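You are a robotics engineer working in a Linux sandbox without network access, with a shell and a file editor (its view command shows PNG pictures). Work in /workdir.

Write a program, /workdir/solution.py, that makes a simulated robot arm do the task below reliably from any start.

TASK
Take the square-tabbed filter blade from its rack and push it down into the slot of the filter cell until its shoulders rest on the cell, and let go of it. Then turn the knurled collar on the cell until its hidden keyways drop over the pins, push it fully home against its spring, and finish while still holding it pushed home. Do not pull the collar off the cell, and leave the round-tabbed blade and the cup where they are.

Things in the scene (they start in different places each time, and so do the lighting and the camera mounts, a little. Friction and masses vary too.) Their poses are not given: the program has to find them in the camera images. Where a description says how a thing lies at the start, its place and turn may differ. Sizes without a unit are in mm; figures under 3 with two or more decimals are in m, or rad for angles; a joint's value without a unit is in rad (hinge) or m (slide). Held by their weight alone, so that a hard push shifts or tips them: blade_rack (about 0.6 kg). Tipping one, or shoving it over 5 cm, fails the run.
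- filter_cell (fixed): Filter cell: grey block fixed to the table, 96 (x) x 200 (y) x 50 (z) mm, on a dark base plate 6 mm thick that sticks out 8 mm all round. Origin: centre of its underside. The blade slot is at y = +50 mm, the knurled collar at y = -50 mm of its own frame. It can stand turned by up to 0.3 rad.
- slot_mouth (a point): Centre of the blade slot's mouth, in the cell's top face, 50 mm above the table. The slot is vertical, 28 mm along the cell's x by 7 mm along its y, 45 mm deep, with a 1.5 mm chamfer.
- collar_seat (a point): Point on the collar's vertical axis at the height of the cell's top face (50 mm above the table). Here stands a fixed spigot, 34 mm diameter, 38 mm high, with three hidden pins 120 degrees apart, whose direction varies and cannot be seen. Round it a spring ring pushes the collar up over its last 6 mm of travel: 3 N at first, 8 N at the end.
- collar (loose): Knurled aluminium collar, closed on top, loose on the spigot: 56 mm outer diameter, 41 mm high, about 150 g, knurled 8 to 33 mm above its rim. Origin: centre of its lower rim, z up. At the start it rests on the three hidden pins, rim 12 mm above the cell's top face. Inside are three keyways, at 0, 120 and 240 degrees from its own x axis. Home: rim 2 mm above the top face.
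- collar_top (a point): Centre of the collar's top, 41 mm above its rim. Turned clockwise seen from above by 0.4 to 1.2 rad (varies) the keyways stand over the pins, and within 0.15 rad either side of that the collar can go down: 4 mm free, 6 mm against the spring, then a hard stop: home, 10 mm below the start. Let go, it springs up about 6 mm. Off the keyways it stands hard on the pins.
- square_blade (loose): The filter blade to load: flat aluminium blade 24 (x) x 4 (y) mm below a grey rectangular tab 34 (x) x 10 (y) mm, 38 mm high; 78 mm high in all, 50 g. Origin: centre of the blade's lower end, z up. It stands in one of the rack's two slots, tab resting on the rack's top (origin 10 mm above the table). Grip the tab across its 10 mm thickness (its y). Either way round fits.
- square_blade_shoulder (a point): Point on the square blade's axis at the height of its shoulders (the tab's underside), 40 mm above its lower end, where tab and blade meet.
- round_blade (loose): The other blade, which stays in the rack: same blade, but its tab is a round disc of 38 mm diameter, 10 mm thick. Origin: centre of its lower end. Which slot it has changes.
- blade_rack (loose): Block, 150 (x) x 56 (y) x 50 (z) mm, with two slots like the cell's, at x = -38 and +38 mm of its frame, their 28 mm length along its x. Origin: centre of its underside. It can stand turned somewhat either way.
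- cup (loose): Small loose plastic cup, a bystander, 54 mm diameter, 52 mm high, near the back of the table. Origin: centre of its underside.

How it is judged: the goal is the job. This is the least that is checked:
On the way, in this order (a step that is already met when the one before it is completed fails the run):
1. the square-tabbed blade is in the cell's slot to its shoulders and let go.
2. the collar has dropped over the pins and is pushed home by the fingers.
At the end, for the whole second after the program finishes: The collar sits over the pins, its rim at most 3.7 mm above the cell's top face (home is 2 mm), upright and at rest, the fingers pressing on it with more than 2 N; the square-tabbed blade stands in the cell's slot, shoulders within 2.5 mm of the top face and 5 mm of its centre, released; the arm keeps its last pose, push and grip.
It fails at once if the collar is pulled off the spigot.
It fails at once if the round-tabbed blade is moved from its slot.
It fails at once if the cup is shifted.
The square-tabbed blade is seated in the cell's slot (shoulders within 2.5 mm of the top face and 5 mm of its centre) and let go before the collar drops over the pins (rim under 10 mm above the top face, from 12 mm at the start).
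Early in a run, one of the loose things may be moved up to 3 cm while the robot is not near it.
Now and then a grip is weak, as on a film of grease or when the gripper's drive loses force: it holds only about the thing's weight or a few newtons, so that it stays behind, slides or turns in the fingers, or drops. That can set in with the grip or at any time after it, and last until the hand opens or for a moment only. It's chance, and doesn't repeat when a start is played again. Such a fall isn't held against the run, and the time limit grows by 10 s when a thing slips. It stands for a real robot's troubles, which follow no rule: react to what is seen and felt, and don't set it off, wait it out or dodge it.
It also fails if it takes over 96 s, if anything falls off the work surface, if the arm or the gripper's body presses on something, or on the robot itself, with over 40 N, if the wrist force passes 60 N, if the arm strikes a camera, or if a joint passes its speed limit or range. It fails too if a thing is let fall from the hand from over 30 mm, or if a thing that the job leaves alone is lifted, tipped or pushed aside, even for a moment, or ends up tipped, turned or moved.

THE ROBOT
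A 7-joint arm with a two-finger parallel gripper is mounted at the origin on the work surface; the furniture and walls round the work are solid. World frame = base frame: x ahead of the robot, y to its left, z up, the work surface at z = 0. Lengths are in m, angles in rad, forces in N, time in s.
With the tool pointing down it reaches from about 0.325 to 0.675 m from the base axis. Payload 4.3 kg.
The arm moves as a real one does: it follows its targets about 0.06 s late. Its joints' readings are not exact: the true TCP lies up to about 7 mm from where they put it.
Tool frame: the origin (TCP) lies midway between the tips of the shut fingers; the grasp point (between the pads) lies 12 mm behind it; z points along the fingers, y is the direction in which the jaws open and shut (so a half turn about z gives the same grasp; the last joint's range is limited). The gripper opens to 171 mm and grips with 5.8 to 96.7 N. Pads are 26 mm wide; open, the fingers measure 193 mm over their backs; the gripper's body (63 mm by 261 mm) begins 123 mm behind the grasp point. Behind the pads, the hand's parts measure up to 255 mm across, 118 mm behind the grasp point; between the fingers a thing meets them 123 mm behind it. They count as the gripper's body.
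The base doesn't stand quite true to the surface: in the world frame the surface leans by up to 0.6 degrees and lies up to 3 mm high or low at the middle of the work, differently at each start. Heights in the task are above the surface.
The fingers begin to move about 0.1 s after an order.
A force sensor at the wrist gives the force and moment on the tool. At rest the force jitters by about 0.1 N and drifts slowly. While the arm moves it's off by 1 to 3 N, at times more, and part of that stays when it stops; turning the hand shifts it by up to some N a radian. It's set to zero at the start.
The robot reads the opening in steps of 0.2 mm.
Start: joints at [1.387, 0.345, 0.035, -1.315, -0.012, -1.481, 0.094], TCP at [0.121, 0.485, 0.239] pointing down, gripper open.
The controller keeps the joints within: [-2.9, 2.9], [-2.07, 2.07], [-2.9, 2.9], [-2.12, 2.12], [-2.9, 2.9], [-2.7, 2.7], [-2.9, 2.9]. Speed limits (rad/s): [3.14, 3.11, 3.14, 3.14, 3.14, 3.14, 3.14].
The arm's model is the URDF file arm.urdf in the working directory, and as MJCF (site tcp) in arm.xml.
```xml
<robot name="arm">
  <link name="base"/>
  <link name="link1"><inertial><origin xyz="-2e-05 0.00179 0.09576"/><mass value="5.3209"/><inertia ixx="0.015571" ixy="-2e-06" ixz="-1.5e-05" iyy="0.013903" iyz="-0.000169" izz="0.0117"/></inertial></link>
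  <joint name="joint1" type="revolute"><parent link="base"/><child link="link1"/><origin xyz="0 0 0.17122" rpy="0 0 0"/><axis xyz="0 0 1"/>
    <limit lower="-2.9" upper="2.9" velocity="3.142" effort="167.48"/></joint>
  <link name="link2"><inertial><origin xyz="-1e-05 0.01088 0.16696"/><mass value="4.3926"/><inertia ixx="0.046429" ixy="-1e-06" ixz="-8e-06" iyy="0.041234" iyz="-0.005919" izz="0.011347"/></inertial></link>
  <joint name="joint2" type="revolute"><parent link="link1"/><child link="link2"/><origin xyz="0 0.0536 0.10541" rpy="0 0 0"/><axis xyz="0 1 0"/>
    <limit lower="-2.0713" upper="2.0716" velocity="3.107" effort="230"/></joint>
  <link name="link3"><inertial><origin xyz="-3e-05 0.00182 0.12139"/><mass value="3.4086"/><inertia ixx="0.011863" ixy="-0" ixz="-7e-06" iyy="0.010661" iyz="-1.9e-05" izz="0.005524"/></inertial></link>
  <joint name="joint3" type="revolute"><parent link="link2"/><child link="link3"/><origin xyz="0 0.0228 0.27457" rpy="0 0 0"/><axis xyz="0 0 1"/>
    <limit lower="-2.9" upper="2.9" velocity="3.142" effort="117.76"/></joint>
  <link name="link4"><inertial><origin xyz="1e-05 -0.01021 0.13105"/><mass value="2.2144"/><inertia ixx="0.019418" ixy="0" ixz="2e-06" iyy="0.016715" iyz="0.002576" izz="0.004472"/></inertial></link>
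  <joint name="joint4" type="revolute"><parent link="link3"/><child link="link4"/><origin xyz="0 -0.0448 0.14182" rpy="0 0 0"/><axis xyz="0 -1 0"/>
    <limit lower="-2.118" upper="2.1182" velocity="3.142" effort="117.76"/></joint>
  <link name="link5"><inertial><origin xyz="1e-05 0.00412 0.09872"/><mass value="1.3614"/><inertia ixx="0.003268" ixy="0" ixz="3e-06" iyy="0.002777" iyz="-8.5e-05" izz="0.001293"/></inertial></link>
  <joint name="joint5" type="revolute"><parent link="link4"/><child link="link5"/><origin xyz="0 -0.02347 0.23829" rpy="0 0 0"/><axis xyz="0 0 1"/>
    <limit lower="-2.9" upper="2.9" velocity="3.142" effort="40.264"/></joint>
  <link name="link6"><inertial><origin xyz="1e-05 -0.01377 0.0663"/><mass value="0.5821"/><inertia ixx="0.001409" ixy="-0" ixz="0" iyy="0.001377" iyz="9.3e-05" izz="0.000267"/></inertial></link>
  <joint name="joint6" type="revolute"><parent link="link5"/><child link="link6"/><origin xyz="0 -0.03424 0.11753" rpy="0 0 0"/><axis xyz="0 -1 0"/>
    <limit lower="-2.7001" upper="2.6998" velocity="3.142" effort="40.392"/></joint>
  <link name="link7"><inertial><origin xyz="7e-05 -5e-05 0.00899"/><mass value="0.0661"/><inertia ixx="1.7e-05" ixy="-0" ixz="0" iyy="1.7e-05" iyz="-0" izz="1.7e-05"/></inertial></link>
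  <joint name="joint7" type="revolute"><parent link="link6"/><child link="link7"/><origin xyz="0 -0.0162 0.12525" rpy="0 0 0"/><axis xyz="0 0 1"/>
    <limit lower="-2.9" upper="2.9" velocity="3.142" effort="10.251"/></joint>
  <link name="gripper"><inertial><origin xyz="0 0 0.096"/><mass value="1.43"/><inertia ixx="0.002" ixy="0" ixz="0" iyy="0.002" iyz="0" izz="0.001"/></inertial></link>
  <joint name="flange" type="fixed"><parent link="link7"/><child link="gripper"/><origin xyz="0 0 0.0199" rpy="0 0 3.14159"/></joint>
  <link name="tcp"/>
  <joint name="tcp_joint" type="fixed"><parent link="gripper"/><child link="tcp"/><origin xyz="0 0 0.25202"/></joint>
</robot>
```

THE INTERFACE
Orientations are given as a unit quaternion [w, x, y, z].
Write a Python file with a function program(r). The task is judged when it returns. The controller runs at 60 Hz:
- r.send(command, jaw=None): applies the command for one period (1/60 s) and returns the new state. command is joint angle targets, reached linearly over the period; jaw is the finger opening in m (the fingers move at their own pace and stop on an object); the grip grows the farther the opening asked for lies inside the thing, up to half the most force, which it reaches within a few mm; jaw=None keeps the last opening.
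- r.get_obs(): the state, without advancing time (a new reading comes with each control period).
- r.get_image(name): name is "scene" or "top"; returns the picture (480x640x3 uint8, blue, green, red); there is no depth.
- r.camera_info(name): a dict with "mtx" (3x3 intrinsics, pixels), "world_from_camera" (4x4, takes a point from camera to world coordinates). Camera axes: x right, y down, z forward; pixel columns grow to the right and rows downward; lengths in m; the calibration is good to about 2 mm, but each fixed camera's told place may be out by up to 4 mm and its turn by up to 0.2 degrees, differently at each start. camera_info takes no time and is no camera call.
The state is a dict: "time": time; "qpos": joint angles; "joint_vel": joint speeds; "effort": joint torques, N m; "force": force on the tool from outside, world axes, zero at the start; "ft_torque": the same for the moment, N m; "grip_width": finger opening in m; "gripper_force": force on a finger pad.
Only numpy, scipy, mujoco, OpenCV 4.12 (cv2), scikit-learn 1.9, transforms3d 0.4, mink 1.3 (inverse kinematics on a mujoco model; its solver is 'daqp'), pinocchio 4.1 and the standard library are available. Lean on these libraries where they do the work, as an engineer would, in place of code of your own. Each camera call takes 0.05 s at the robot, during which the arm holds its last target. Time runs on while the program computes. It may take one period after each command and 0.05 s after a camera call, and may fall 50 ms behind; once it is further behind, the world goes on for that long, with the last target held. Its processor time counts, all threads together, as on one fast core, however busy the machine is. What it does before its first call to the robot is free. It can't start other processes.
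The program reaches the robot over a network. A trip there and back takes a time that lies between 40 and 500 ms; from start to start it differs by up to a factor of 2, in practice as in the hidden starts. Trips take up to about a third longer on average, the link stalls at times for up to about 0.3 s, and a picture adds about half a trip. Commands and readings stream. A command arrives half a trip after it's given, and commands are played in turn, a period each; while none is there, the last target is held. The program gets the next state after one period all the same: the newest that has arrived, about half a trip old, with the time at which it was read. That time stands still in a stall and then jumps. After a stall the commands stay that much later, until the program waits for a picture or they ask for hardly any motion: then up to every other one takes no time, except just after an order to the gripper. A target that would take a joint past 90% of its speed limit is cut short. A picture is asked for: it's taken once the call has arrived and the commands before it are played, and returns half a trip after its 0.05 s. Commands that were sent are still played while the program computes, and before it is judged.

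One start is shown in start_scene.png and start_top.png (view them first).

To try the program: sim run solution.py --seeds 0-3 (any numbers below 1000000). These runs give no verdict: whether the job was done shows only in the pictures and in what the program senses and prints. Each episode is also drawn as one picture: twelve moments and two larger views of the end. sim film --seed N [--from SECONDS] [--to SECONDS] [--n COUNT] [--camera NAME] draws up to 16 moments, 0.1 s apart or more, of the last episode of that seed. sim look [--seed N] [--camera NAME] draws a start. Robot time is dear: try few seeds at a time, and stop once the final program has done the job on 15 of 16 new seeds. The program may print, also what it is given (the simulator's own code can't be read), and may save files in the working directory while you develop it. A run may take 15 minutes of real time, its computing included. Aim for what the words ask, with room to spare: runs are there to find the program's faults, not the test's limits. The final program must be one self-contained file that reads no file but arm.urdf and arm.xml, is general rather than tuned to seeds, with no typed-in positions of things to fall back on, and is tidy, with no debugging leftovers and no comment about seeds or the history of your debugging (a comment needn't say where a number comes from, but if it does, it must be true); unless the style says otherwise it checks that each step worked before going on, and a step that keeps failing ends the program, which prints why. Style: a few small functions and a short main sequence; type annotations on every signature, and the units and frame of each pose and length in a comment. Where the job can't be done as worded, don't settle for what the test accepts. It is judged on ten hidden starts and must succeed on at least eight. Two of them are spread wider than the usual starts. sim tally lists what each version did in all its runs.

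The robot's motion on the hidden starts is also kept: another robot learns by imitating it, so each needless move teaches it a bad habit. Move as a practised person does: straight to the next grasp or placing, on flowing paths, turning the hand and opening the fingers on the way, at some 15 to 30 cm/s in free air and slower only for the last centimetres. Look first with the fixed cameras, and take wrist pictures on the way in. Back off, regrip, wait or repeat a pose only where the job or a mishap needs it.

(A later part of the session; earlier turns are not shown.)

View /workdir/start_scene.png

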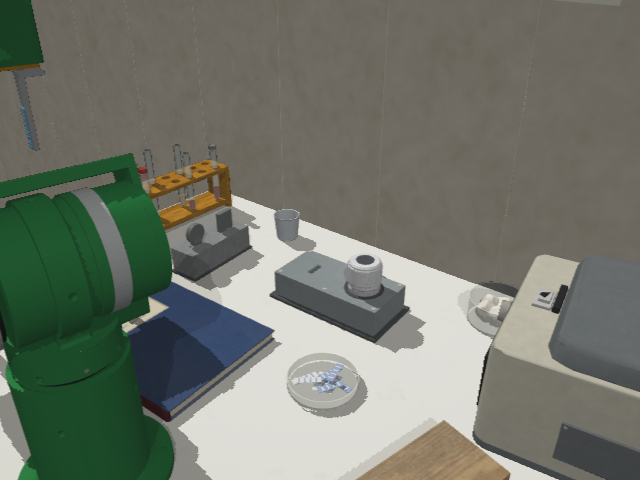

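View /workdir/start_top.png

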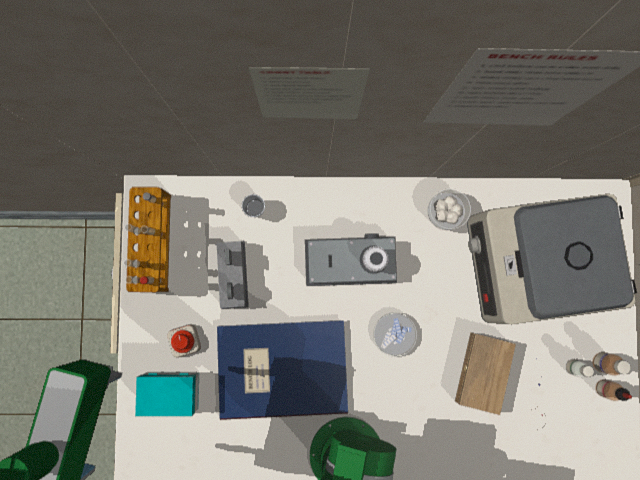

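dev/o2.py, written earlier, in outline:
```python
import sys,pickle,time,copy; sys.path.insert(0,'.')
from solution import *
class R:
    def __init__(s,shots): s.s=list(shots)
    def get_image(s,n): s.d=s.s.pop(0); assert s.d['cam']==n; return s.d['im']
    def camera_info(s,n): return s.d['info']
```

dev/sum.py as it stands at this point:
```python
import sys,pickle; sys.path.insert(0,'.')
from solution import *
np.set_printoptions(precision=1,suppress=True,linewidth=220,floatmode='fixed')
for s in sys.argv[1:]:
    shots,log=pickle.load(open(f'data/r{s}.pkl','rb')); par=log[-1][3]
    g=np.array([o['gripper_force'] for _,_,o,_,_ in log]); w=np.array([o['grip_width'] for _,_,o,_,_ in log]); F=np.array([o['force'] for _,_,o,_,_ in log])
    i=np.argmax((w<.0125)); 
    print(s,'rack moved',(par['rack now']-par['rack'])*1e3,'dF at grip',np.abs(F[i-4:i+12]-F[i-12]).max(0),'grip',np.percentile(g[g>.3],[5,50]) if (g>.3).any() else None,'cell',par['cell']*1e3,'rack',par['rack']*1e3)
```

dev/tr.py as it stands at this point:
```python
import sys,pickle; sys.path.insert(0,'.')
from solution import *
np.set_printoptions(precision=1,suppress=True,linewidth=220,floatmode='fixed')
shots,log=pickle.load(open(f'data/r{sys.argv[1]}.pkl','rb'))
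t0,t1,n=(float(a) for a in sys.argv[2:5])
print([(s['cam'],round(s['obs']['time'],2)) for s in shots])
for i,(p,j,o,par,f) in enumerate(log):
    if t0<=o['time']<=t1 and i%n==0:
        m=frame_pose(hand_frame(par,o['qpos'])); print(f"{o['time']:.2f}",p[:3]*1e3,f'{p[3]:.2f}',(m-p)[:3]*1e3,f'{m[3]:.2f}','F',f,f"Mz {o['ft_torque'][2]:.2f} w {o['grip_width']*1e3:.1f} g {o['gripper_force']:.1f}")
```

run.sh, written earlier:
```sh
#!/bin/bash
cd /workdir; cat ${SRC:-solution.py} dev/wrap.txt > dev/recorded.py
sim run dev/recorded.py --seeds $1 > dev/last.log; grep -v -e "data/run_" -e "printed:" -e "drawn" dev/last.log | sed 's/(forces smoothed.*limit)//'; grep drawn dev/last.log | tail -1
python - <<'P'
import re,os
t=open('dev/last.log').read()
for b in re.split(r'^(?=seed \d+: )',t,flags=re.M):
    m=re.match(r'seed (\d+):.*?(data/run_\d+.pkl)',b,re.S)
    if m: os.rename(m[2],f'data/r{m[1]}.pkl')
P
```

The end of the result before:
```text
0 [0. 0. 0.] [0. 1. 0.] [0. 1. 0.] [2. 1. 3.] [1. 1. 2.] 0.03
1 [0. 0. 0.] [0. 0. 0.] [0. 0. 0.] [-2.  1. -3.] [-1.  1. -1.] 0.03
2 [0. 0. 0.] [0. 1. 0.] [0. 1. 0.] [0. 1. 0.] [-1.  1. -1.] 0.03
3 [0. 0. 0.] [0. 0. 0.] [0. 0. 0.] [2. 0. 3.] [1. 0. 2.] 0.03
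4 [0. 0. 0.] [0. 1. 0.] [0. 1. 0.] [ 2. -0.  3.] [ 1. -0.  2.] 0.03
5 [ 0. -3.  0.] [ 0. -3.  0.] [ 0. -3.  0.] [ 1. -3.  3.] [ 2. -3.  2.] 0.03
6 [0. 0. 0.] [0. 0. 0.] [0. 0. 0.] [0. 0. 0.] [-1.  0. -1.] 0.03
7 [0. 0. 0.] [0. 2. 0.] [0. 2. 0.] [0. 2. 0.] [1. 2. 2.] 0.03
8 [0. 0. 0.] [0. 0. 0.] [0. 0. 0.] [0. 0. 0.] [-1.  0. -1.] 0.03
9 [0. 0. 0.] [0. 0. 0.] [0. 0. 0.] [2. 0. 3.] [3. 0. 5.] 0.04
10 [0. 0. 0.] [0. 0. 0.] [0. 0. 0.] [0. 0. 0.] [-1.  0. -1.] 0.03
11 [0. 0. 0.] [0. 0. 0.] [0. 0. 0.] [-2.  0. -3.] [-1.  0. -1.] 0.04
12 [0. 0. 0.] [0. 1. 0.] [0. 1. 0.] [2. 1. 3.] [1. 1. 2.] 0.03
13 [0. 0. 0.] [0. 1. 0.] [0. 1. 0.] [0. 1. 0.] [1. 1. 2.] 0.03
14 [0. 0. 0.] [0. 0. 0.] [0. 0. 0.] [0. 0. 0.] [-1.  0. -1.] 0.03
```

```bash
cd /workdir; cat > dev/sum.py <<'E'
import sys; sys.path.insert(0,'dev')
from o2 import *
np.set_printoptions(precision=1,suppress=True,linewidth=220,floatmode='fixed')
for s in sys.argv[1:]:
    shots,log=pickle.load(open(f'data/r{s}.pkl','rb')); par=log[-1][3]
    g=np.array([o['gripper_force'] for _,_,o,_,_ in log]); w=np.array([o['grip_width'] for _,_,o,_,_ in log]); F=np.array([o['force'] for _,_,o,_,_ in log]); f=np.array([l[4] for l in log])
    i=np.argmax((w<.0125)); b=(g>.3)&(w<.02); c=(g>.3)&(w>.05); k=np.where(b)[0][-1]
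    print(s,'moved',(par['rack now']-par['rack'])*1e3,'dF',round(np.abs(F[i-4:i+12]-F[i-12]).max(),1),'blade g',np.percentile(g[b],[10,90]),'ins Fxy',round(np.abs(f[k-130:k-40,:2]).max(),1),'collar g',np.percentile(g[c],[5,50]) if c.any() else None,'endF',f[-1],'rim',round(find_rim(pic(shots[-1]),par)*1e3,1),'cell',par['cell']*1e3,'rack',par['rack']*1e3)
E
dev/run.sh 5,9,15-20; python dev/sum.py 5 9 $(seq 15 20)
```

```text
seed 5: ran (20.82 s, 0.58 s of it while the program computed)
  peaks : {'wrist_N': 29.62, 'joint_speed': 0.55}
    Done: the blade is seated and the collar is held home.
seed 9: ran (24.37 s, 0.73 s of it while the program computed)
  peaks : {'wrist_N': 23.16, 'joint_speed': 0.41}
    The blade slipped; feeling for it in the slot.
    Done: the blade is seated and the collar is held home.
seed 15: ran (36.08 s, 0.87 s of it while the program computed)
  peaks : {'wrist_N': 26.16, 'joint_speed': 0.54}
    The grip slid or the turn ran out; taking a fresh grip on the collar.
    Done: the blade is seated and the collar is held home.
seed 16: ran (20.96 s, 0.85 s of it while the program computed)
  peaks : {'wrist_N': 21.73, 'joint_speed': 0.56}
    Done: the blade is seated and the collar is held home.
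seed 17: ran (36.52 s, 0.42 s of it while the program computed)
  peaks : {'wrist_N': 25.09, 'joint_speed': 0.55}
    The grip slid or the turn ran out; taking a fresh grip on the collar.
    Done: the blade is seated and the collar is held home.
seed 18: ran (25.24 s, 0.53 s of it while the program computed)
  peaks : {'wrist_N': 22.63, 'joint_speed': 0.52}
    The grip slid or the turn ran out; taking a fresh grip on the collar.
    Done: the blade is seated and the collar is held home.
seed 19: ran (20.32 s, 0.42 s of it while the program computed)
  peaks : {'wrist_N': 29.01, 'joint_speed': 0.52}
    Done: the blade is seated and the collar is held home.
seed 20: ran (21.95 s, 0.29 s of it while the program computed)
  peaks : {'wrist_N': 26.71, 'joint_speed': 0.52}
    Done: the blade is seated and the collar is held home.
8 run
seed 20 drawn, picture: /workdir/pics/film_39_20.png
5 moved [-0.0  0.2 -3.1] dF 0.9 blade g [36.7 48.3] ins Fxy 0.3 collar g [48.3 48.3] endF [-5.5  2.3 27.2] rim 2.0 cell [ 432.7   92.5 -128.0] rack [439.4 298.9 -56.6]
9 moved [ 0.0  0.5 -1.0] dF 0.8 blade g [ 6.0 48.3] ins Fxy 1.5 collar g [48.3 48.3] endF [-5.0  0.7 22.2] rim 2.8 cell [502.9 -16.4 166.3] rack [ 479.1  233.4 -367.4]
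15 moved [-0.0  0.1 -0.4] dF 0.5 blade g [36.7 48.4] ins Fxy 0.5 collar g [ 6.2 48.3] endF [-4.2 -1.4 25.2] rim 2.8 cell [ 432.2  -93.5 -272.9] rack [410.6 305.3 198.7]
16 moved [ 0.3 -0.9 -5.2] dF 0.3 blade g [36.7 48.3] ins Fxy 0.5 collar g [48.3 48.3] endF [-3.9  3.8 20.9] rim 3.3 cell [488.6 -52.9 -90.8] rack [492.4 218.3 466.7]
17 moved [ 0.1  0.1 -2.2] dF 0.8 blade g [22.2 36.7] ins Fxy 0.8 collar g [48.3 48.4] endF [-3.3  1.2 23.5] rim 3.0 cell [515.7 -47.3 -80.7] rack [ 430.1  253.3 -270.1]
18 moved [ 0.0 -0.0  1.6] dF 1.1 blade g [36.7 48.3] ins Fxy 0.6 collar g [13.4 48.3] endF [-7.8 -1.5 17.9] rim 2.8 cell [ 553.2  116.9 -251.1] rack [ 406.3  204.3 -784.3]
19 moved [-0.1  0.1 -1.0] dF 0.5 blade g [36.7 48.3] ins Fxy 0.6 collar g [11.4 48.3] endF [-5.0 -1.3 27.3] rim 2.8 cell [ 435.8  118.3 -262.1] rack [511.9 305.7 152.7]
20 moved [-0.1 -0.1 -0.8] dF 0.6 blade g [36.7 48.3] ins Fxy 0.9 collar g [48.3 48.3] endF [-3.4  1.1 25.3] rim 2.5 cell [470.0  28.5  14.4] rack [457.0 320.6 392.0]
```

```bash
cd /workdir; python dev/tr.py 15 14 36 15 | cut -c1-130; python dev/tr.py 17 14 36 15; python dev/tr.py 18 14 25 15; python dev/tr.py 19 14 25 15
```

```bash
cd /workdir; time (for s in $(seq 100 179); do echo $s; done | xargs -P 3 -I{} sim look --seed {} --camera top >/dev/null); ls pics | grep -c look
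```

```text
[('top', 0.36), ('scene', 0.92), ('top', 3.92), ('scene', 4.45), ('scene', 9.9), ('scene', 34.33)]
14.09 [445.6 -45.3  71.3] -0.27 [ 0.1 -0.0  1.6] -0.27 F [-0.8  0.3  5.3] Mz -0.07 w 9.9 g 36.7
14.34 [445.6 -45.3  71.6] -0.27 [ 0.1 -0.1  1.3] -0.27 F [-2.8  0.9 13.1] Mz -0.09 w 9.9 g 36.7
14.57 [445.6 -45.3  92.2] -0.27 [  0.6  -0.2 -20.1] -0.27 F [-0.2  0.3  3.5] Mz -0.08 w 15.5 g 0.0
14.82 [445.3 -46.6 129.6] -0.26 [ -2.3   1.1 -57.0] -0.27 F [ 0.6 -0.0 -0.4] Mz -0.09 w 48.7 g 0.0
15.07 [438.2 -71.8 141.0] -0.02 [  5.4  26.1 -33.1] -0.27 F [ 0.7 -0.2  0.8] Mz -0.08 w 80.0 g 0.0
15.33 [ 428.1 -107.9  140.5] 0.33 [14.1 53.9 -3.4] -0.15 F [0.6 1.0 1.8] Mz -0.08 w 82.0 g 0.0
15.57 [ 419.7 -138.1  136.0] 0.62 [15.4 49.6  3.6] 0.17 F [0.2 0.7 1.2] Mz -0.05 w 82.0 g 0.0
15.84 [ 418.7 -141.6  114.0] 0.65 [ 5.6 17.4 25.2] 0.51 F [-0.0  2.2  0.6] Mz -0.03 w 82.0 g 0.0
16.07 [ 418.7 -141.6   92.0] 0.65 [ 1.5  0.8 38.3] 0.65 F [-0.4  0.9  1.9] Mz -0.03 w 82.0 g 0.0
16.33 [ 418.7 -141.6   88.0] 0.65 [ 0.3  0.7 14.7] 0.65 F [0.0 0.0 0.0] Mz -0.04 w 82.0 g 0.0
16.58 [ 418.7 -141.6   88.0] 0.65 [-0.5  0.1 -0.3] 0.65 F [0.0 0.0 0.0] Mz -0.03 w 82.0 g 0.0
16.84 [ 418.7 -141.6   88.0] 0.65 [-0.2 -0.1 -0.4] 0.65 F [0.0 0.0 0.0] Mz -0.04 w 71.3 g 0.0
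17.09 [ 418.7 -141.6   86.6] 0.65 [-0.2 -0.0  1.0] 0.65 F [-0.2 -0.0 -0.8] Mz -0.02 w 55.5 g 48.3
17.32 [ 418.7 -141.6   85.6] 0.65 [-0.2 -0.0  1.9] 0.65 F [-0.0 -0.0 -0.0] Mz -0.03 w 56.0 g 6.2
17.58 [ 418.7 -141.6   84.9] 0.65 [ 0.3 -0.1  1.7] 0.65 F [-0.4  0.3  0.4] Mz -0.03 w 55.9 g 6.2
17.83 [ 418.7 -141.6   84.3] 0.65 [ 0.3 -0.1  1.5] 0.65 F [-0.3  0.3  0.6] Mz -0.04 w 55.9 g 6.2
18.09 [ 418.7 -141.6   83.1] 0.65 [ 0.2 -0.1  1.7] 0.65 F [ 0.1 -0.0  0.7] Mz -0.02 w 55.9 g 6.2
18.33 [ 418.7 -141.6   82.1] 0.65 [ 0.0 -0.1  1.5] 0.65 F [ 0.1 -0.2  0.7] Mz -0.02 w 55.9 g 6.2
18.58 [ 418.7 -141.6   81.0] 0.65 [-0.1 -0.0  1.6] 0.65 F [0.1 0.0 0.6] Mz -0.02 w 55.9 g 6.2
18.82 [ 418.7 -141.6   79.9] 0.65 [-0.1 -0.0  1.6] 0.65 F [-0.1  0.0  0.4] Mz -0.04 w 55.9 g 6.2
19.08 [ 418.7 -141.6   78.9] 0.65 [-0.0 -0.0  1.6] 0.65 F [-0.1 -0.1  0.6] Mz -0.02 w 55.9 g 6.2
19.33 [ 418.7 -141.6   77.8] 0.65 [-0.0 -0.0  1.5] 0.65 F [-0.2 -0.1  0.4] Mz -0.01 w 55.9 g 6.2
19.58 [ 418.7 -141.6   76.7] 0.65 [-0.0 -0.0  1.6] 0.65 F [0.0 0.1 0.6] Mz -0.04 w 55.9 g 6.2
19.84 [ 418.7 -141.6   75.7] 0.65 [-0.1 -0.0  1.6] 0.65 F [-0.0 -0.0  0.7] Mz -0.04 w 55.9 g 6.2
20.06 [ 418.7 -141.6   74.7] 0.65 [-0.0 -0.0  1.7] 0.65 F [ 0.2 -0.2  0.5] Mz -0.02 w 55.9 g 6.2
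20.34 [ 418.7 -141.6   73.6] 0.65 [-0.1  0.0  1.5] 0.65 F [0.2 0.1 0.6] Mz -0.03 w 55.9 g 6.2
20.59 [ 418.7 -141.6   73.5] 0.65 [-0.1  0.0  0.6] 0.65 F [ 0.2 -0.1  0.5] Mz -0.03 w 55.9 g 6.2
20.82 [ 418.7 -141.6   82.2] 0.65 [-0.2 -0.1 -8.9] 0.65 F [0.1 0.2 0.4] Mz -0.03 w 56.9 g 0.0
21.08 [ 418.7 -141.6   88.0] 0.65 [ -0.2  -0.2 -14.7] 0.65 F [-0.1 -0.1  0.0] Mz -0.03 w 67.9 g 0.0
21.32 [ 418.7 -141.6   88.0] 0.65 [-1.3 -0.0 -3.3] 0.65 F [0.0 0.0 0.0] Mz -0.04 w 68.0 g 0.0
21.57 [ 418.7 -141.6   88.0] 0.65 [-0.5 -0.2 -0.6] 0.65 F [0.0 0.0 0.0] Mz -0.03 w 62.5 g 0.0
21.84 [ 418.7 -141.6   85.9] 0.65 [-0.3 -0.2  1.7] 0.65 F [ 0.0  0.1 -1.8] Mz -0.03 w 55.5 g 48.3
22.05 [ 418.7 -141.6   85.7] 0.65 [-0.3 -0.2  2.2] 0.65 F [-0.2 -0.0 -1.8] Mz -0.03 w 55.5 g 48.3
22.34 [ 418.7 -141.6   85.7] 0.65 [ 0.1 -0.3  2.2] 0.65 F [-2.3  1.6 -1.6] Mz 0.00 w 55.5 g 48.3
22.58 [ 418.7 -141.6   85.7] 0.65 [ 0.2 -0.3  2.1] 0.65 F [-4.2  3.3 -0.8] Mz -0.02 w 55.5 g 48.3
22.83 [ 418.6 -141.6   85.7] 0.65 [ 0.2 -0.3  2.1] 0.65 F [-4.3  3.4 -0.7] Mz -0.01 w 55.5 g 48.3
23.07 [ 418.6 -141.6   85.7] 0.65 [ 0.2 -0.3  2.1] 0.65 F [-4.3  3.6 -0.8] Mz -0.04 w 55.5 g 48.3
23.34 [ 418.6 -141.6   85.7] 0.65 [ 0.3 -0.3  2.0] 0.65 F [-4.5  3.5 -0.6] Mz -0.03 w 55.5 g 48.3
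23.59 [ 418.5 -141.6   85.7] 0.65 [ 0.3 -0.3  2.1] 0.65 F [-4.4  3.4 -0.6] Mz -0.01 w 55.5 g 48.3
23.83 [ 418.5 -141.5   85.7] 0.65 [ 0.3 -0.4  2.0] 0.65 F [-4.3  3.5 -0.7] Mz -0.01 w 55.5 g 48.3
24.05 [ 418.5 -141.5   85.7] 0.65 [ 0.4 -0.4  2.0] 0.65 F [-4.1  3.3 -0.6] Mz -0.02 w 55.5 g 48.3
24.33 [ 418.4 -141.5   85.7] 0.65 [ 0.4 -0.4  2.0] 0.65 F [-3.9  3.2 -1.0] Mz -0.03 w 55.5 g 48.3
24.55 [ 418.4 -141.5   85.5] 0.65 [ 0.4 -0.4  2.0] 0.65 F [-4.5  3.5  2.7] Mz -0.00 w 55.5 g 48.4
24.82 [ 418.4 -141.5   85.5] 0.65 [ 0.4 -0.4  2.0] 0.65 F [-4.5  3.6  2.8] Mz -0.02 w 55.5 g 48.4
25.08 [ 418.3 -141.5   85.5] 0.65 [ 0.5 -0.4  2.0] 0.65 F [-4.6  3.5  2.8] Mz 0.00 w 55.5 g 48.4
25.32 [ 418.3 -141.5   85.4] 0.65 [ 0.5 -0.4  2.0] 0.65 F [-4.5  3.3  2.6] Mz -0.02 w 55.5 g 48.4
25.58 [ 418.3 -141.5   85.4] 0.65 [ 0.6 -0.5  2.0] 0.65 F [-5.0  4.0  6.8] Mz -0.01 w 55.5 g 48.4
25.83 [ 418.2 -141.4   85.4] 0.65 [ 0.6 -0.5  2.0] 0.65 F [-4.9  4.0  6.9] Mz -0.01 w 55.5 g 48.4
26.07 [ 418.2 -141.4   85.4] 0.65 [ 0.7 -0.5  2.0] 0.65 F [-4.9  4.0  6.9] Mz -0.02 w 55.5 g 48.4
26.32 [ 418.1 -141.4   85.4] 0.65 [ 0.7 -0.5  2.0] 0.65 F [-4.8  4.0  7.0] Mz -0.02 w 55.5 g 48.4
26.57 [ 418.1 -141.3   85.4] 0.65 [ 0.8 -0.5  2.0] 0.65 F [-4.8  4.1  7.9] Mz 0.00 w 55.5 g 48.4
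26.84 [ 418.0 -141.3   85.4] 0.65 [ 0.8 -0.6  2.0] 0.65 F [-5.0  4.4 10.4] Mz -0.01 w 55.5 g 48.4
27.08 [ 418.0 -141.3   85.4] 0.65 [ 0.8 -0.6  2.0] 0.65 F [-4.9  4.4 10.3] Mz -0.00 w 55.5 g 48.4
27.33 [ 417.9 -141.2   85.4] 0.65 [ 0.9 -0.7  2.0] 0.65 F [-5.1  4.4 10.3] Mz -0.02 w 55.5 g 48.4
27.58 [ 417.9 -141.2   85.4] 0.65 [ 1.0 -0.7  2.0] 0.65 F [-4.8  4.5 11.4] Mz -0.01 w 55.5 g 48.4
27.83 [ 417.8 -141.2   85.4] 0.65 [ 1.0 -0.7  2.0] 0.65 F [-5.0  4.7 13.6] Mz -0.00 w 55.5 g 48.4
28.09 [ 417.8 -141.1   85.3] 0.65 [ 1.0 -0.8  2.0] 0.65 F [-5.0  4.6 13.7] Mz -0.01 w 55.5 g 48.4
28.32 [ 417.7 -141.1   85.3] 0.65 [ 1.1 -0.8  2.0] 0.65 F [-5.0  4.5 13.6] Mz -0.00 w 55.5 g 48.4
28.59 [ 417.7 -141.1   85.3] 0.63 [ 1.2 -0.8  2.0] 0.65 F [-5.0  4.7 16.8] Mz -0.01 w 55.5 g 48.4
28.83 [ 417.6 -141.0   85.3] 0.49 [ 1.2 -0.9  2.0] 0.65 F [-5.0  4.8 16.9] Mz -0.02 w 55.5 g 48.4
29.05 [ 417.5 -141.0   85.3] 0.41 [ 1.2 -1.0  2.0] 0.58 F [-6.4  3.1 16.6] Mz 0.05 w 55.5 g 48.4
29.34 [ 417.5 -141.0   85.3] 0.29 [ 1.3 -0.9  2.0] 0.45 F [-5.0  2.9 17.9] Mz 0.06 w 55.5 g 48.4
29.58 [ 417.4 -141.0   85.3] 0.21 [ 1.4 -0.9  2.0] 0.36 F [-4.9  2.9 18.2] Mz 0.07 w 55.5 g 48.4
29.84 [ 417.4 -141.0   85.3] 0.08 [ 1.4 -0.9  1.9] 0.25 F [-5.1  2.3 19.7] Mz 0.04 w 55.5 g 48.4
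30.08 [ 417.3 -141.0   85.3] -0.01 [ 1.4 -1.0  1.9] 0.15 F [-6.4  1.2 20.4] Mz 0.05 w 55.5 g 48.3
30.31 [ 417.2 -141.0   85.3] -0.11 [ 1.4 -1.0  1.9] 0.06 F [-7.0 -0.2 21.0] Mz 0.04 w 55.5 g 48.3
30.59 [ 417.1 -141.0   85.3] -0.21 [ 1.4 -1.0  1.8] -0.06 F [-6.1 -1.3 20.4] Mz 0.03 w 55.5 g 48.3
30.84 [ 417.1 -141.0   85.3] -0.32 [ 1.4 -0.9  1.6] -0.16 F [-5.2 -1.1 17.0] Mz -0.01 w 55.5 g 48.3
31.08 [ 417.0 -141.0   85.2] -0.41 [ 1.3 -0.8  1.1] -0.26 F [-2.6 -1.5  4.5] Mz -0.10 w 55.5 g 48.3
31.32 [ 417.0 -141.0   84.3] -0.41 [ 1.3 -0.8  1.9] -0.36 F [-1.1 -1.4 -1.6] Mz -0.08 w 55.5 g 48.3
31.59 [ 417.0 -141.0   83.9] -0.41 [ 1.2 -0.8  1.7] -0.41 F [-0.9 -1.7 -1.5] Mz -0.07 w 55.5 g 48.3
31.80 [ 417.0 -141.0   83.3] -0.41 [ 0.8 -0.7  1.8] -0.41 F [-0.2 -2.0 -1.6] Mz -0.09 w 55.5 g 48.3
32.08 [ 417.0 -141.0   82.5] -0.41 [ 0.2 -0.5  1.5] -0.41 F [-0.2 -2.0 -1.6] Mz -0.07 w 55.5 g 48.3
32.34 [ 417.0 -141.0   81.6] -0.41 [ 0.1 -0.5  1.8] -0.41 F [-0.4 -1.9  1.2] Mz -0.10 w 55.5 g 48.3
32.57 [ 417.0 -141.0   80.6] -0.41 [ 0.1 -0.6  1.5] -0.41 F [ 0.1 -2.0  1.9] Mz -0.08 w 55.5 g 48.3
32.80 [ 417.0 -141.0   79.7] -0.41 [ 0.1 -0.4  1.8] -0.41 F [ 0.2 -2.6  2.7] Mz -0.09 w 55.5 g 48.3
33.08 [ 417.0 -141.0   78.5] -0.41 [ 0.1 -0.0  1.5] -0.41 F [-0.2 -2.6  3.8] Mz -0.08 w 55.5 g 48.3
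33.34 [ 417.0 -141.0   77.6] -0.41 [ 0.1 -0.1  1.6] -0.41 F [-0.4 -2.8  4.4] Mz -0.08 w 55.5 g 48.3
33.58 [ 417.0 -141.0   76.4] -0.41 [ 0.1 -0.0  1.6] -0.41 F [-0.5 -3.1  5.6] Mz -0.09 w 55.5 g 48.3
33.83 [ 417.0 -141.0   75.6] -0.41 [ 0.1 -0.0  1.8] -0.41 F [-1.7 -2.6 12.0] Mz -0.09 w 55.5 g 48.3
[('top', 0.33), ('scene', 0.85), ('top', 3.92), ('scene', 4.4), ('scene', 9.23), ('scene', 34.84)]
14.17 [519.5   0.1 127.2] -0.06 [ -2.8   1.8 -58.6] -0.08 F [ 0.1 -0.3 -1.0] Mz 0.10 w 54.5 g 0.0
14.42 [516.7 -34.9 138.0] 0.19 [  1.4  36.4 -32.1] -0.08 F [ 0.0 -0.0  0.8] Mz 0.10 w 81.1 g 0.0
14.67 [513.0 -80.6 138.9] 0.53 [ 5.0 70.6 -5.5] 0.05 F [0.3 1.3 1.8] Mz 0.07 w 82.0 g 0.0
14.93 [511.6 -97.2 123.7] 0.65 [ 2.1 39.4 12.0] 0.39 F [-0.7  0.2  0.1] Mz 0.07 w 82.0 g 0.0
15.18 [511.6 -97.2  99.6] 0.65 [ 0.4 13.3 38.1] 0.58 F [-0.2  1.9  0.9] Mz 0.07 w 82.0 g 0.0
15.42 [511.6 -97.2  88.1] 0.65 [ 1.4  1.0 35.2] 0.65 F [-0.5  0.5  1.0] Mz 0.04 w 82.0 g 0.0
15.68 [511.6 -97.2  88.0] 0.65 [-0.1  0.2  7.9] 0.65 F [0.0 0.0 0.0] Mz 0.04 w 82.0 g 0.0
15.93 [511.6 -97.2  88.0] 0.65 [-0.2 -0.2 -0.4] 0.65 F [0.0 0.0 0.0] Mz 0.05 w 82.0 g 0.0
16.18 [511.6 -97.2  88.0] 0.65 [-0.3 -0.2 -0.4] 0.65 F [0.0 0.0 0.0] Mz 0.04 w 58.1 g 0.0
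16.42 [511.6 -97.2  85.8] 0.65 [-0.3 -0.2  1.7] 0.65 F [ 0.0  0.1 -0.2] Mz 0.03 w 55.5 g 48.3
16.68 [511.6 -97.2  85.5] 0.65 [ 0.2 -0.3  1.9] 0.65 F [-1.6  0.4  7.2] Mz 0.05 w 55.5 g 48.4
16.93 [511.6 -97.2  85.5] 0.61 [ 0.6 -0.3  1.9] 0.65 F [-3.2  0.5 16.3] Mz 0.07 w 55.5 g 48.4
17.18 [511.6 -97.2  85.5] 0.47 [ 0.9 -0.4  1.9] 0.64 F [-3.2  0.5 17.1] Mz 0.11 w 55.5 g 48.4
17.43 [511.6 -97.2  85.5] 0.38 [ 1.0 -0.4  1.6] 0.53 F [-2.0  1.4 12.4] Mz 0.06 w 55.7 g 27.1
17.68 [511.6 -97.2  84.7] 0.37 [ 0.6 -0.3  1.9] 0.43 F [-0.1  0.1  0.6] Mz 0.08 w 55.9 g 13.2
17.93 [511.6 -97.2  84.6] 0.37 [ 0.6 -0.3  1.7] 0.37 F [ 0.2 -0.2  1.1] Mz 0.07 w 55.9 g 13.2
18.18 [511.6 -97.2  84.1] 0.37 [ 0.6 -0.3  2.0] 0.37 F [-0.7 -0.1 10.7] Mz 0.07 w 55.5 g 48.4
18.43 [511.6 -97.2  84.0] 0.37 [ 0.6 -0.3  2.0] 0.37 F [-1.8  0.1 11.3] Mz 0.08 w 55.5 g 48.4
18.67 [511.6 -97.2  84.0] 0.37 [ 0.6 -0.3  2.0] 0.37 F [-1.8  0.1 11.3] Mz 0.08 w 55.5 g 48.4
18.93 [511.6 -97.2  84.0] 0.37 [ 0.6 -0.3  2.0] 0.37 F [-1.9  0.3 11.2] Mz 0.07 w 55.5 g 48.4
19.18 [511.6 -97.2  84.0] 0.37 [ 0.6 -0.3  2.0] 0.37 F [-1.8  0.3 11.2] Mz 0.09 w 55.5 g 48.4
19.43 [511.6 -97.2  84.0] 0.37 [ 0.6 -0.3  2.0] 0.37 F [-1.8  0.1 11.3] Mz 0.07 w 55.5 g 48.4
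19.67 [511.6 -97.2  84.0] 0.37 [ 0.6 -0.3  2.0] 0.37 F [-1.7  0.1 11.3] Mz 0.08 w 55.5 g 48.4
19.93 [511.6 -97.2  84.0] 0.37 [ 0.6 -0.3  2.0] 0.37 F [-1.8  0.1 11.2] Mz 0.06 w 55.5 g 48.4
20.15 [511.6 -97.2  84.0] 0.37 [ 0.6 -0.3  2.0] 0.37 F [-2.1  0.2 11.3] Mz 0.06 w 55.5 g 48.4
20.42 [511.6 -97.2  84.0] 0.37 [ 0.6 -0.3  2.0] 0.37 F [-1.9  0.1 11.3] Mz 0.08 w 55.5 g 48.4
20.68 [511.6 -97.2  84.0] 0.37 [ 0.6 -0.3  2.0] 0.37 F [-1.9  0.1 11.2] Mz 0.08 w 55.5 g 48.4
20.91 [511.6 -97.2  84.0] 0.37 [ 0.6 -0.3  2.0] 0.37 F [-1.8  0.1 11.3] Mz 0.08 w 55.5 g 48.4
21.18 [511.6 -97.2  84.0] 0.37 [ 0.6 -0.3  2.0] 0.37 F [-1.8  0.2 11.2] Mz 0.07 w 55.5 g 48.4
21.40 [511.6 -97.2  84.0] 0.37 [ 0.6 -0.3  2.0] 0.37 F [-1.9  0.2 11.1] Mz 0.07 w 55.5 g 48.4
21.66 [511.6 -97.2  84.0] 0.37 [ 0.6 -0.3  2.0] 0.37 F [-1.8  0.1 11.3] Mz 0.06 w 55.5 g 48.4
21.93 [511.6 -97.2  84.0] 0.37 [ 0.6 -0.3  2.0] 0.37 F [-1.9  0.2 11.3] Mz 0.08 w 55.5 g 48.4
22.18 [511.6 -97.2  84.0] 0.37 [ 0.6 -0.3  2.0] 0.37 F [-1.9  0.2 11.2] Mz 0.07 w 55.5 g 48.4
22.43 [511.6 -97.2  84.0] 0.37 [ 0.6 -0.3  2.0] 0.37 F [-2.0  0.2 11.2] Mz 0.06 w 55.5 g 48.4
22.67 [511.6 -97.2  84.0] 0.37 [ 0.6 -0.3  2.0] 0.37 F [-1.7  0.1 11.4] Mz 0.08 w 55.5 g 48.4
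22.92 [511.6 -97.2  84.0] 0.37 [ 0.6 -0.3  2.0] 0.37 F [-1.9  0.2 11.3] Mz 0.07 w 55.5 g 48.4
23.18 [511.6 -97.2  84.0] 0.37 [ 0.6 -0.3  2.0] 0.37 F [-1.9  0.3 11.6] Mz 0.08 w 55.5 g 48.4
23.43 [511.6 -97.2  84.0] 0.37 [ 0.6 -0.3  2.0] 0.37 F [-1.8  0.2 11.2] Mz 0.07 w 55.5 g 48.4
23.67 [511.6 -97.2  84.0] 0.37 [ 0.6 -0.3  2.0] 0.37 F [-1.8  0.3 11.2] Mz 0.07 w 55.5 g 48.4
23.92 [511.6 -97.2  84.0] 0.37 [ 0.6 -0.3  2.0] 0.37 F [-2.0  0.2 11.3] Mz 0.08 w 55.5 g 48.4
24.15 [511.6 -97.2  84.0] 0.37 [ 0.6 -0.3  2.0] 0.37 F [-1.7  0.1 11.2] Mz 0.07 w 55.5 g 48.4
24.42 [511.6 -97.2  84.0] 0.37 [ 0.6 -0.3  2.0] 0.37 F [-1.9  0.2 11.2] Mz 0.07 w 55.5 g 48.4
24.68 [511.6 -97.2  84.0] 0.37 [ 0.6 -0.3  2.0] 0.37 F [-1.9  0.1 11.3] Mz 0.07 w 55.5 g 48.4
24.93 [511.6 -97.2  84.0] 0.37 [ 0.6 -0.3  2.0] 0.37 F [-1.6  0.1 11.3] Mz 0.08 w 55.5 g 48.4
25.17 [511.6 -97.2  84.0] 0.37 [ 0.6 -0.3  2.0] 0.37 F [-1.9  0.2 11.3] Mz 0.09 w 55.5 g 48.4
25.42 [511.6 -97.2  84.0] 0.37 [ 0.6 -0.3  2.0] 0.37 F [-1.9  0.2 11.3] Mz 0.07 w 55.5 g 48.4
25.67 [511.6 -97.2  84.0] 0.37 [ 0.6 -0.3  2.0] 0.37 F [-1.8  0.3 11.3] Mz 0.07 w 55.5 g 48.4
25.93 [511.6 -97.2  86.1] 0.52 [ 0.5 -0.3 -1.0] 0.37 F [ 0.0 -0.3  1.2] Mz 0.06 w 63.0 g 0.0
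26.18 [511.6 -97.2  88.0] 0.65 [-0.0 -0.2 -3.8] 0.43 F [ 0.5 -0.3 -0.4] Mz 0.05 w 68.0 g 0.0
26.39 [511.6 -97.2  88.0] 0.65 [-0.2 -0.1 -3.9] 0.61 F [0.0 0.0 0.0] Mz 0.08 w 68.0 g 0.0
26.68 [511.6 -97.2  88.0] 0.65 [-1.7 -0.0 -3.3] 0.65 F [0.0 0.0 0.0] Mz 0.04 w 64.2 g 0.0
26.89 [511.6 -97.2  84.7] 0.65 [-0.9  0.4  1.2] 0.65 F [-0.3  1.1 -2.2] Mz 0.05 w 55.5 g 48.3
27.18 [511.6 -97.2  84.5] 0.65 [-0.3  0.3  3.0] 0.65 F [-0.8 -0.1 -2.7] Mz 0.04 w 55.5 g 48.4
27.42 [511.6 -97.2  84.5] 0.65 [ 0.1 -0.0  3.0] 0.65 F [-5.5 -1.9 -2.5] Mz 0.04 w 55.5 g 48.3
27.68 [511.6 -97.2  84.5] 0.65 [ 0.2 -0.0  3.0] 0.65 F [-5.4 -1.4 -2.3] Mz 0.03 w 55.5 g 48.3
27.89 [511.5 -97.2  84.5] 0.65 [ 0.3 -0.0  3.0] 0.65 F [-5.4 -1.4 -2.6] Mz 0.04 w 55.5 g 48.4
28.18 [511.4 -97.2  84.5] 0.65 [ 0.3 -0.0  2.8] 0.65 F [-4.8 -1.9 -1.4] Mz 0.06 w 55.5 g 48.4
28.43 [511.4 -97.2  84.5] 0.65 [ 0.3 -0.0  2.8] 0.65 F [-4.8 -2.0 -1.5] Mz 0.05 w 55.5 g 48.4
28.67 [511.4 -97.2  84.5] 0.65 [ 0.4 -0.0  2.8] 0.65 F [-4.7 -1.9 -1.4] Mz 0.05 w 55.5 g 48.3
28.93 [511.3 -97.2  84.5] 0.65 [ 0.4 -0.0  2.7] 0.65 F [-4.5 -1.9 -1.5] Mz 0.04 w 55.5 g 48.4
29.18 [511.3 -97.2  84.5] 0.65 [ 0.5 -0.0  2.7] 0.65 F [-4.5 -1.8 -1.7] Mz 0.06 w 55.5 g 48.4
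29.29 [511.3 -97.2  84.5] 0.65 [ 0.5 -0.0  2.6] 0.65 F [-4.4 -1.4 -1.5] Mz 0.04 w 55.5 g 48.4
29.67 [511.2 -97.2  84.5] 0.65 [ 0.5 -0.0  2.1] 0.65 F [-4.3 -1.8 -1.5] Mz 0.07 w 55.5 g 48.4
29.92 [511.2 -97.2  84.4] 0.65 [ 0.5 -0.0  1.9] 0.65 F [-4.4 -2.1 -1.5] Mz 0.04 w 55.5 g 48.3
30.17 [511.2 -97.2  84.0] 0.65 [0.5 0.0 1.9] 0.65 F [-4.3 -1.9 -1.6] Mz 0.07 w 55.5 g 48.4
30.43 [511.1 -97.2  83.2] 0.65 [0.6 0.0 1.8] 0.65 F [-3.7 -1.0  5.1] Mz 0.04 w 55.5 g 48.4
30.68 [511.1 -97.2  83.0] 0.65 [0.6 0.0 2.0] 0.65 F [-5.0 -0.6  9.1] Mz 0.05 w 55.5 g 48.4
30.93 [511.0 -97.2  83.0] 0.64 [0.7 0.0 2.0] 0.65 F [-7.3  0.3 16.8] Mz 0.06 w 55.5 g 48.4
31.18 [510.9 -97.2  83.0] 0.51 [0.8 0.0 1.9] 0.65 F [-7.3  0.2 17.1] Mz 0.05 w 55.5 g 48.4
31.43 [510.8 -97.2  83.0] 0.41 [ 1.0 -0.1  1.9] 0.56 F [-7.8 -3.8 18.1] Mz 0.17 w 55.5 g 48.3
31.64 [510.7 -97.2  83.0] 0.29 [ 1.0 -0.0  1.7] 0.46 F [-7.1 -2.9 17.2] Mz 0.13 w 55.5 g 48.3
31.93 [510.6 -97.2  83.0] 0.17 [1.0 0.1 1.2] 0.33 F [-4.3 -2.1  7.4] Mz 0.10 w 55.5 g 48.3
32.14 [510.6 -97.2  81.4] 0.17 [0.8 0.2 1.7] 0.24 F [-1.5 -0.3 -2.2] Mz 0.07 w 55.5 g 48.3
32.43 [510.6 -97.2  80.8] 0.17 [0.8 0.2 1.3] 0.17 F [-0.7  0.3 -2.1] Mz 0.08 w 55.5 g 48.4
32.67 [510.6 -97.2  79.5] 0.17 [0.7 0.2 1.7] 0.17 F [ 0.7  0.0 -1.6] Mz 0.07 w 55.5 g 48.4
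32.93 [510.6 -97.2  78.8] 0.17 [0.6 0.2 1.4] 0.17 F [ 0.8 -0.0  0.9] Mz 0.10 w 55.5 g 48.4
33.17 [510.6 -97.2  77.6] 0.17 [0.4 0.3 1.7] 0.17 F [1.2 0.1 1.9] Mz 0.09 w 55.5 g 48.4
33.43 [510.6 -97.2  76.6] 0.17 [0.3 0.3 1.5] 0.17 F [ 1.5 -0.2  2.8] Mz 0.07 w 55.5 g 48.4
33.67 [510.6 -97.2  75.5] 0.17 [0.2 0.3 1.7] 0.17 F [ 1.3 -0.3  3.6] Mz 0.07 w 55.5 g 48.4
33.90 [510.6 -97.2  74.5] 0.17 [0.2 0.3 1.6] 0.17 F [ 1.7 -0.4  4.3] Mz 0.08 w 55.5 g 48.4
34.18 [510.6 -97.2  73.5] 0.17 [0.2 0.3 1.6] 0.17 F [ 1.8 -0.6  5.3] Mz 0.09 w 55.5 g 48.4
34.91 [510.6 -97.2  73.1] 0.17 [0.3 0.3 1.9] 0.17 F [-2.9  1.2 22.1] Mz 0.11 w 55.5 g 48.4
[('top', 0.24), ('scene', 0.61), ('top', 3.84), ('scene', 4.14), ('scene', 8.48), ('scene', 23.67)]
14.04 [540.7  68.5  88.0] 0.61 [-0.4 -0.4  1.9] 0.61 F [0.0 0.0 0.0] Mz -0.04 w 82.0 g 0.0
14.29 [540.7  68.5  88.0] 0.61 [-0.1 -0.6 -0.4] 0.61 F [0.0 0.0 0.0] Mz -0.05 w 79.0 g 0.0
14.53 [540.7  68.5  87.0] 0.61 [-0.1 -0.5  0.6] 0.61 F [-0.3  0.2 -0.0] Mz -0.02 w 55.5 g 48.3
14.78 [540.7  68.5  85.7] 0.61 [ 0.1 -0.4  1.9] 0.61 F [-0.7 -0.2  1.2] Mz -0.03 w 55.5 g 48.3
15.03 [540.7  68.5  85.5] 0.60 [ 0.7 -0.3  1.9] 0.61 F [-3.4 -0.5 15.0] Mz -0.02 w 55.5 g 48.4
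15.29 [540.7  68.5  85.5] 0.48 [ 0.8 -0.3  1.9] 0.60 F [-3.6 -0.1 16.3] Mz 0.04 w 55.5 g 48.4
15.53 [540.7  68.5  85.5] 0.33 [ 0.8 -0.3  1.9] 0.48 F [-4.9 -0.7 17.3] Mz 0.03 w 55.5 g 48.3
15.78 [540.6  68.5  85.5] 0.19 [ 0.8 -0.4  1.9] 0.34 F [-5.4 -1.6 19.4] Mz 0.02 w 55.5 g 48.3
16.04 [540.6  68.5  85.5] 0.04 [ 0.8 -0.3  1.9] 0.18 F [-6.1 -0.9 21.3] Mz 0.02 w 55.5 g 48.3
16.29 [540.5  68.5  85.0] -0.06 [ 0.7 -0.3  1.5] 0.04 F [1.1 0.3 1.5] Mz -0.10 w 55.9 g 13.5
16.53 [540.5  68.5  84.5] -0.06 [ 0.7 -0.3  1.8] -0.06 F [ 1.6 -0.0  0.7] Mz -0.09 w 55.9 g 13.4
16.79 [540.5  68.5  83.4] -0.06 [ 0.0 -0.4  1.3] -0.06 F [ 1.7 -0.5 -0.2] Mz -0.13 w 55.9 g 13.4
17.04 [540.5  68.5  82.0] -0.06 [ 0.0 -0.4  1.4] -0.06 F [ 1.2 -0.8  1.3] Mz -0.12 w 55.9 g 13.4
17.27 [540.5  68.5  80.5] -0.06 [-0.0 -0.4  1.5] -0.06 F [ 1.4 -1.1  1.3] Mz -0.13 w 55.9 g 13.4
17.53 [540.5  68.5  79.0] -0.06 [-0.1 -0.4  1.5] -0.06 F [ 1.4 -1.1  1.3] Mz -0.13 w 55.9 g 13.4
17.79 [540.5  68.5  77.6] -0.06 [-0.1 -0.2  1.4] -0.06 F [ 1.4 -1.7  1.3] Mz -0.14 w 55.9 g 13.4
18.04 [540.5  68.5  76.1] -0.06 [-0.1  0.1  1.4] -0.06 F [ 1.5 -2.3  1.1] Mz -0.15 w 55.9 g 13.4
18.29 [540.5  68.5  74.7] -0.06 [-0.1  0.1  1.4] -0.06 F [ 1.1 -2.5  1.2] Mz -0.13 w 55.9 g 13.4
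18.54 [540.5  68.5  73.5] -0.06 [-0.1  0.2  1.0] -0.06 F [ 1.4 -2.3  1.3] Mz -0.15 w 55.9 g 13.4
18.79 [540.5  68.5  73.9] -0.04 [-0.1  0.4 -0.7] -0.06 F [ 1.5 -1.6  0.6] Mz -0.11 w 56.4 g 0.1
19.02 [540.6  68.5  79.5] 0.22 [-0.2  0.6 -6.3] -0.04 F [ 1.4  0.5 -0.0] Mz -0.11 w 67.9 g 0.0
19.29 [540.7  68.5  86.5] 0.54 [ -2.4   0.2 -12.9] 0.22 F [ 1.4  0.5 -1.0] Mz -0.08 w 68.0 g 0.0
19.53 [540.7  68.5  88.0] 0.61 [-2.4  0.0 -8.4] 0.53 F [ 0.5  0.3 -0.2] Mz -0.04 w 68.0 g 0.0
19.79 [540.7  68.5  88.0] 0.61 [-1.9  0.1 -4.8] 0.61 F [0.0 0.0 0.0] Mz -0.05 w 68.0 g 0.0
20.04 [540.7  68.5  86.2] 0.61 [-0.6  0.3  0.5] 0.61 F [-0.0 -0.6 -1.7] Mz -0.06 w 55.5 g 48.3
20.29 [540.7  68.5  85.3] 0.61 [-0.4  0.3  2.0] 0.61 F [-0.2 -0.8 -1.8] Mz -0.08 w 55.5 g 48.3
20.54 [540.7  68.5  85.3] 0.61 [0.1 0.4 2.0] 0.61 F [-2.4 -0.7 -1.7] Mz -0.15 w 55.5 g 48.3
20.79 [540.7  68.5  85.1] 0.61 [0.4 0.5 1.8] 0.61 F [-4.7 -0.2 -0.2] Mz -0.21 w 55.5 g 48.3
21.02 [540.7  68.5  84.6] 0.61 [0.4 0.5 1.8] 0.61 F [-4.8 -0.4 -0.1] Mz -0.22 w 55.5 g 48.3
21.28 [540.6  68.5  83.6] 0.61 [0.4 0.5 1.7] 0.61 F [-5.1 -0.8  3.3] Mz -0.24 w 55.5 g 48.3
21.53 [540.6  68.5  82.7] 0.61 [0.3 0.5 1.6] 0.61 F [-5.1 -1.4  4.2] Mz -0.28 w 55.5 g 48.3
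21.79 [540.5  68.5  81.8] 0.61 [0.4 0.5 1.7] 0.61 F [-5.0 -1.8  5.0] Mz -0.28 w 55.5 g 48.3
22.03 [540.5  68.5  81.0] 0.61 [0.4 0.5 1.7] 0.61 F [-5.1 -2.0  5.6] Mz -0.28 w 55.5 g 48.3
22.29 [540.4  68.5  80.2] 0.61 [0.5 0.5 1.7] 0.61 F [-5.2 -1.6  6.3] Mz -0.28 w 55.5 g 48.3
22.53 [540.4  68.5  79.5] 0.61 [0.5 0.5 1.7] 0.61 F [-5.2 -1.9  6.8] Mz -0.28 w 55.5 g 48.3
22.79 [540.3  68.5  78.9] 0.61 [0.6 0.5 1.7] 0.61 F [-5.4 -1.3  7.2] Mz -0.28 w 55.5 g 48.3
23.02 [540.2  68.5  78.2] 0.61 [0.6 0.5 1.8] 0.61 F [-5.5 -1.4  7.9] Mz -0.28 w 55.5 g 48.3
23.28 [540.2  68.5  77.8] 0.61 [0.7 0.5 1.9] 0.61 F [-6.6 -1.6 11.0] Mz -0.28 w 55.5 g 48.3
[('top', 0.32), ('scene', 0.64), ('top', 3.77), ('scene', 4.09), ('scene', 8.26), ('scene', 18.73)]
14.07 [422.8  70.0  88.0] 0.65 [ 0.1  0.7 12.5] 0.65 F [0.0 0.0 0.0] Mz -0.00 w 82.0 g 0.0
14.32 [422.8  70.0  88.0] 0.65 [-0.4 -0.0 -0.4] 0.65 F [0.0 0.0 0.0] Mz -0.01 w 82.0 g 0.0
14.58 [422.8  70.0  88.0] 0.65 [-0.2 -0.0 -0.5] 0.65 F [0.0 0.0 0.0] Mz 0.02 w 64.9 g 0.0
14.79 [422.8  70.0  86.1] 0.65 [-0.2 -0.0  1.4] 0.65 F [-0.1 -0.1 -0.2] Mz -0.01 w 55.5 g 48.3
15.07 [422.8  70.0  85.6] 0.65 [0.2 0.1 1.9] 0.65 F [-0.5 -0.2  1.2] Mz 0.01 w 55.5 g 48.3
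15.33 [422.8  70.0  85.5] 0.60 [0.9 0.1 1.9] 0.65 F [-4.0  0.4 18.5] Mz 0.02 w 55.5 g 48.4
15.58 [422.8  70.0  85.5] 0.45 [1.0 0.0 1.9] 0.60 F [-3.6 -1.7 19.4] Mz 0.10 w 55.5 g 48.3
15.83 [422.8  70.0  85.5] 0.31 [1.0 0.1 1.9] 0.45 F [-3.1 -1.7 19.0] Mz 0.10 w 55.5 g 48.3
16.08 [422.8  70.0  85.5] 0.16 [1.0 0.1 1.9] 0.31 F [-3.0 -1.2 17.3] Mz 0.07 w 55.5 g 48.3
16.32 [422.8  70.0  85.5] 0.02 [1.0 0.1 1.7] 0.17 F [-2.7 -1.9 15.4] Mz 0.07 w 55.5 g 48.3
16.58 [422.8  70.0  85.1] -0.08 [0.7 0.1 1.5] 0.03 F [-0.0 -1.1  0.2] Mz 0.00 w 55.9 g 14.2
16.83 [422.8  70.0  84.6] -0.08 [0.7 0.1 1.9] -0.08 F [-0.5 -0.9  0.3] Mz 0.02 w 55.9 g 11.4
17.08 [422.8  70.0  83.6] -0.08 [0.4 0.0 1.5] -0.08 F [ 0.2 -0.3  0.8] Mz 0.02 w 55.9 g 11.4
17.32 [422.8  70.0  82.4] -0.08 [ 0.3 -0.0  1.4] -0.08 F [ 0.5 -0.8  1.6] Mz -0.00 w 55.5 g 48.4
17.58 [422.8  70.0  81.1] -0.08 [ 0.2 -0.0  1.5] -0.08 F [ 0.6 -0.9  2.5] Mz 0.00 w 55.5 g 48.4
17.83 [422.8  70.0  79.7] -0.08 [ 0.2 -0.0  1.5] -0.08 F [ 1.0 -1.0  3.6] Mz 0.03 w 55.5 g 48.4
18.08 [422.8  70.0  78.4] -0.08 [ 0.2 -0.0  1.4] -0.08 F [ 1.1 -1.4  4.7] Mz 0.02 w 55.5 g 48.3
18.33 [422.8  70.0  77.2] -0.08 [ 0.2 -0.0  1.7] -0.08 F [-0.1 -1.5 12.1] Mz 0.00 w 55.5 g 48.3
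```

```text
82

real	1m41.658s
user	0m3.107s
sys	0m0.735s
```

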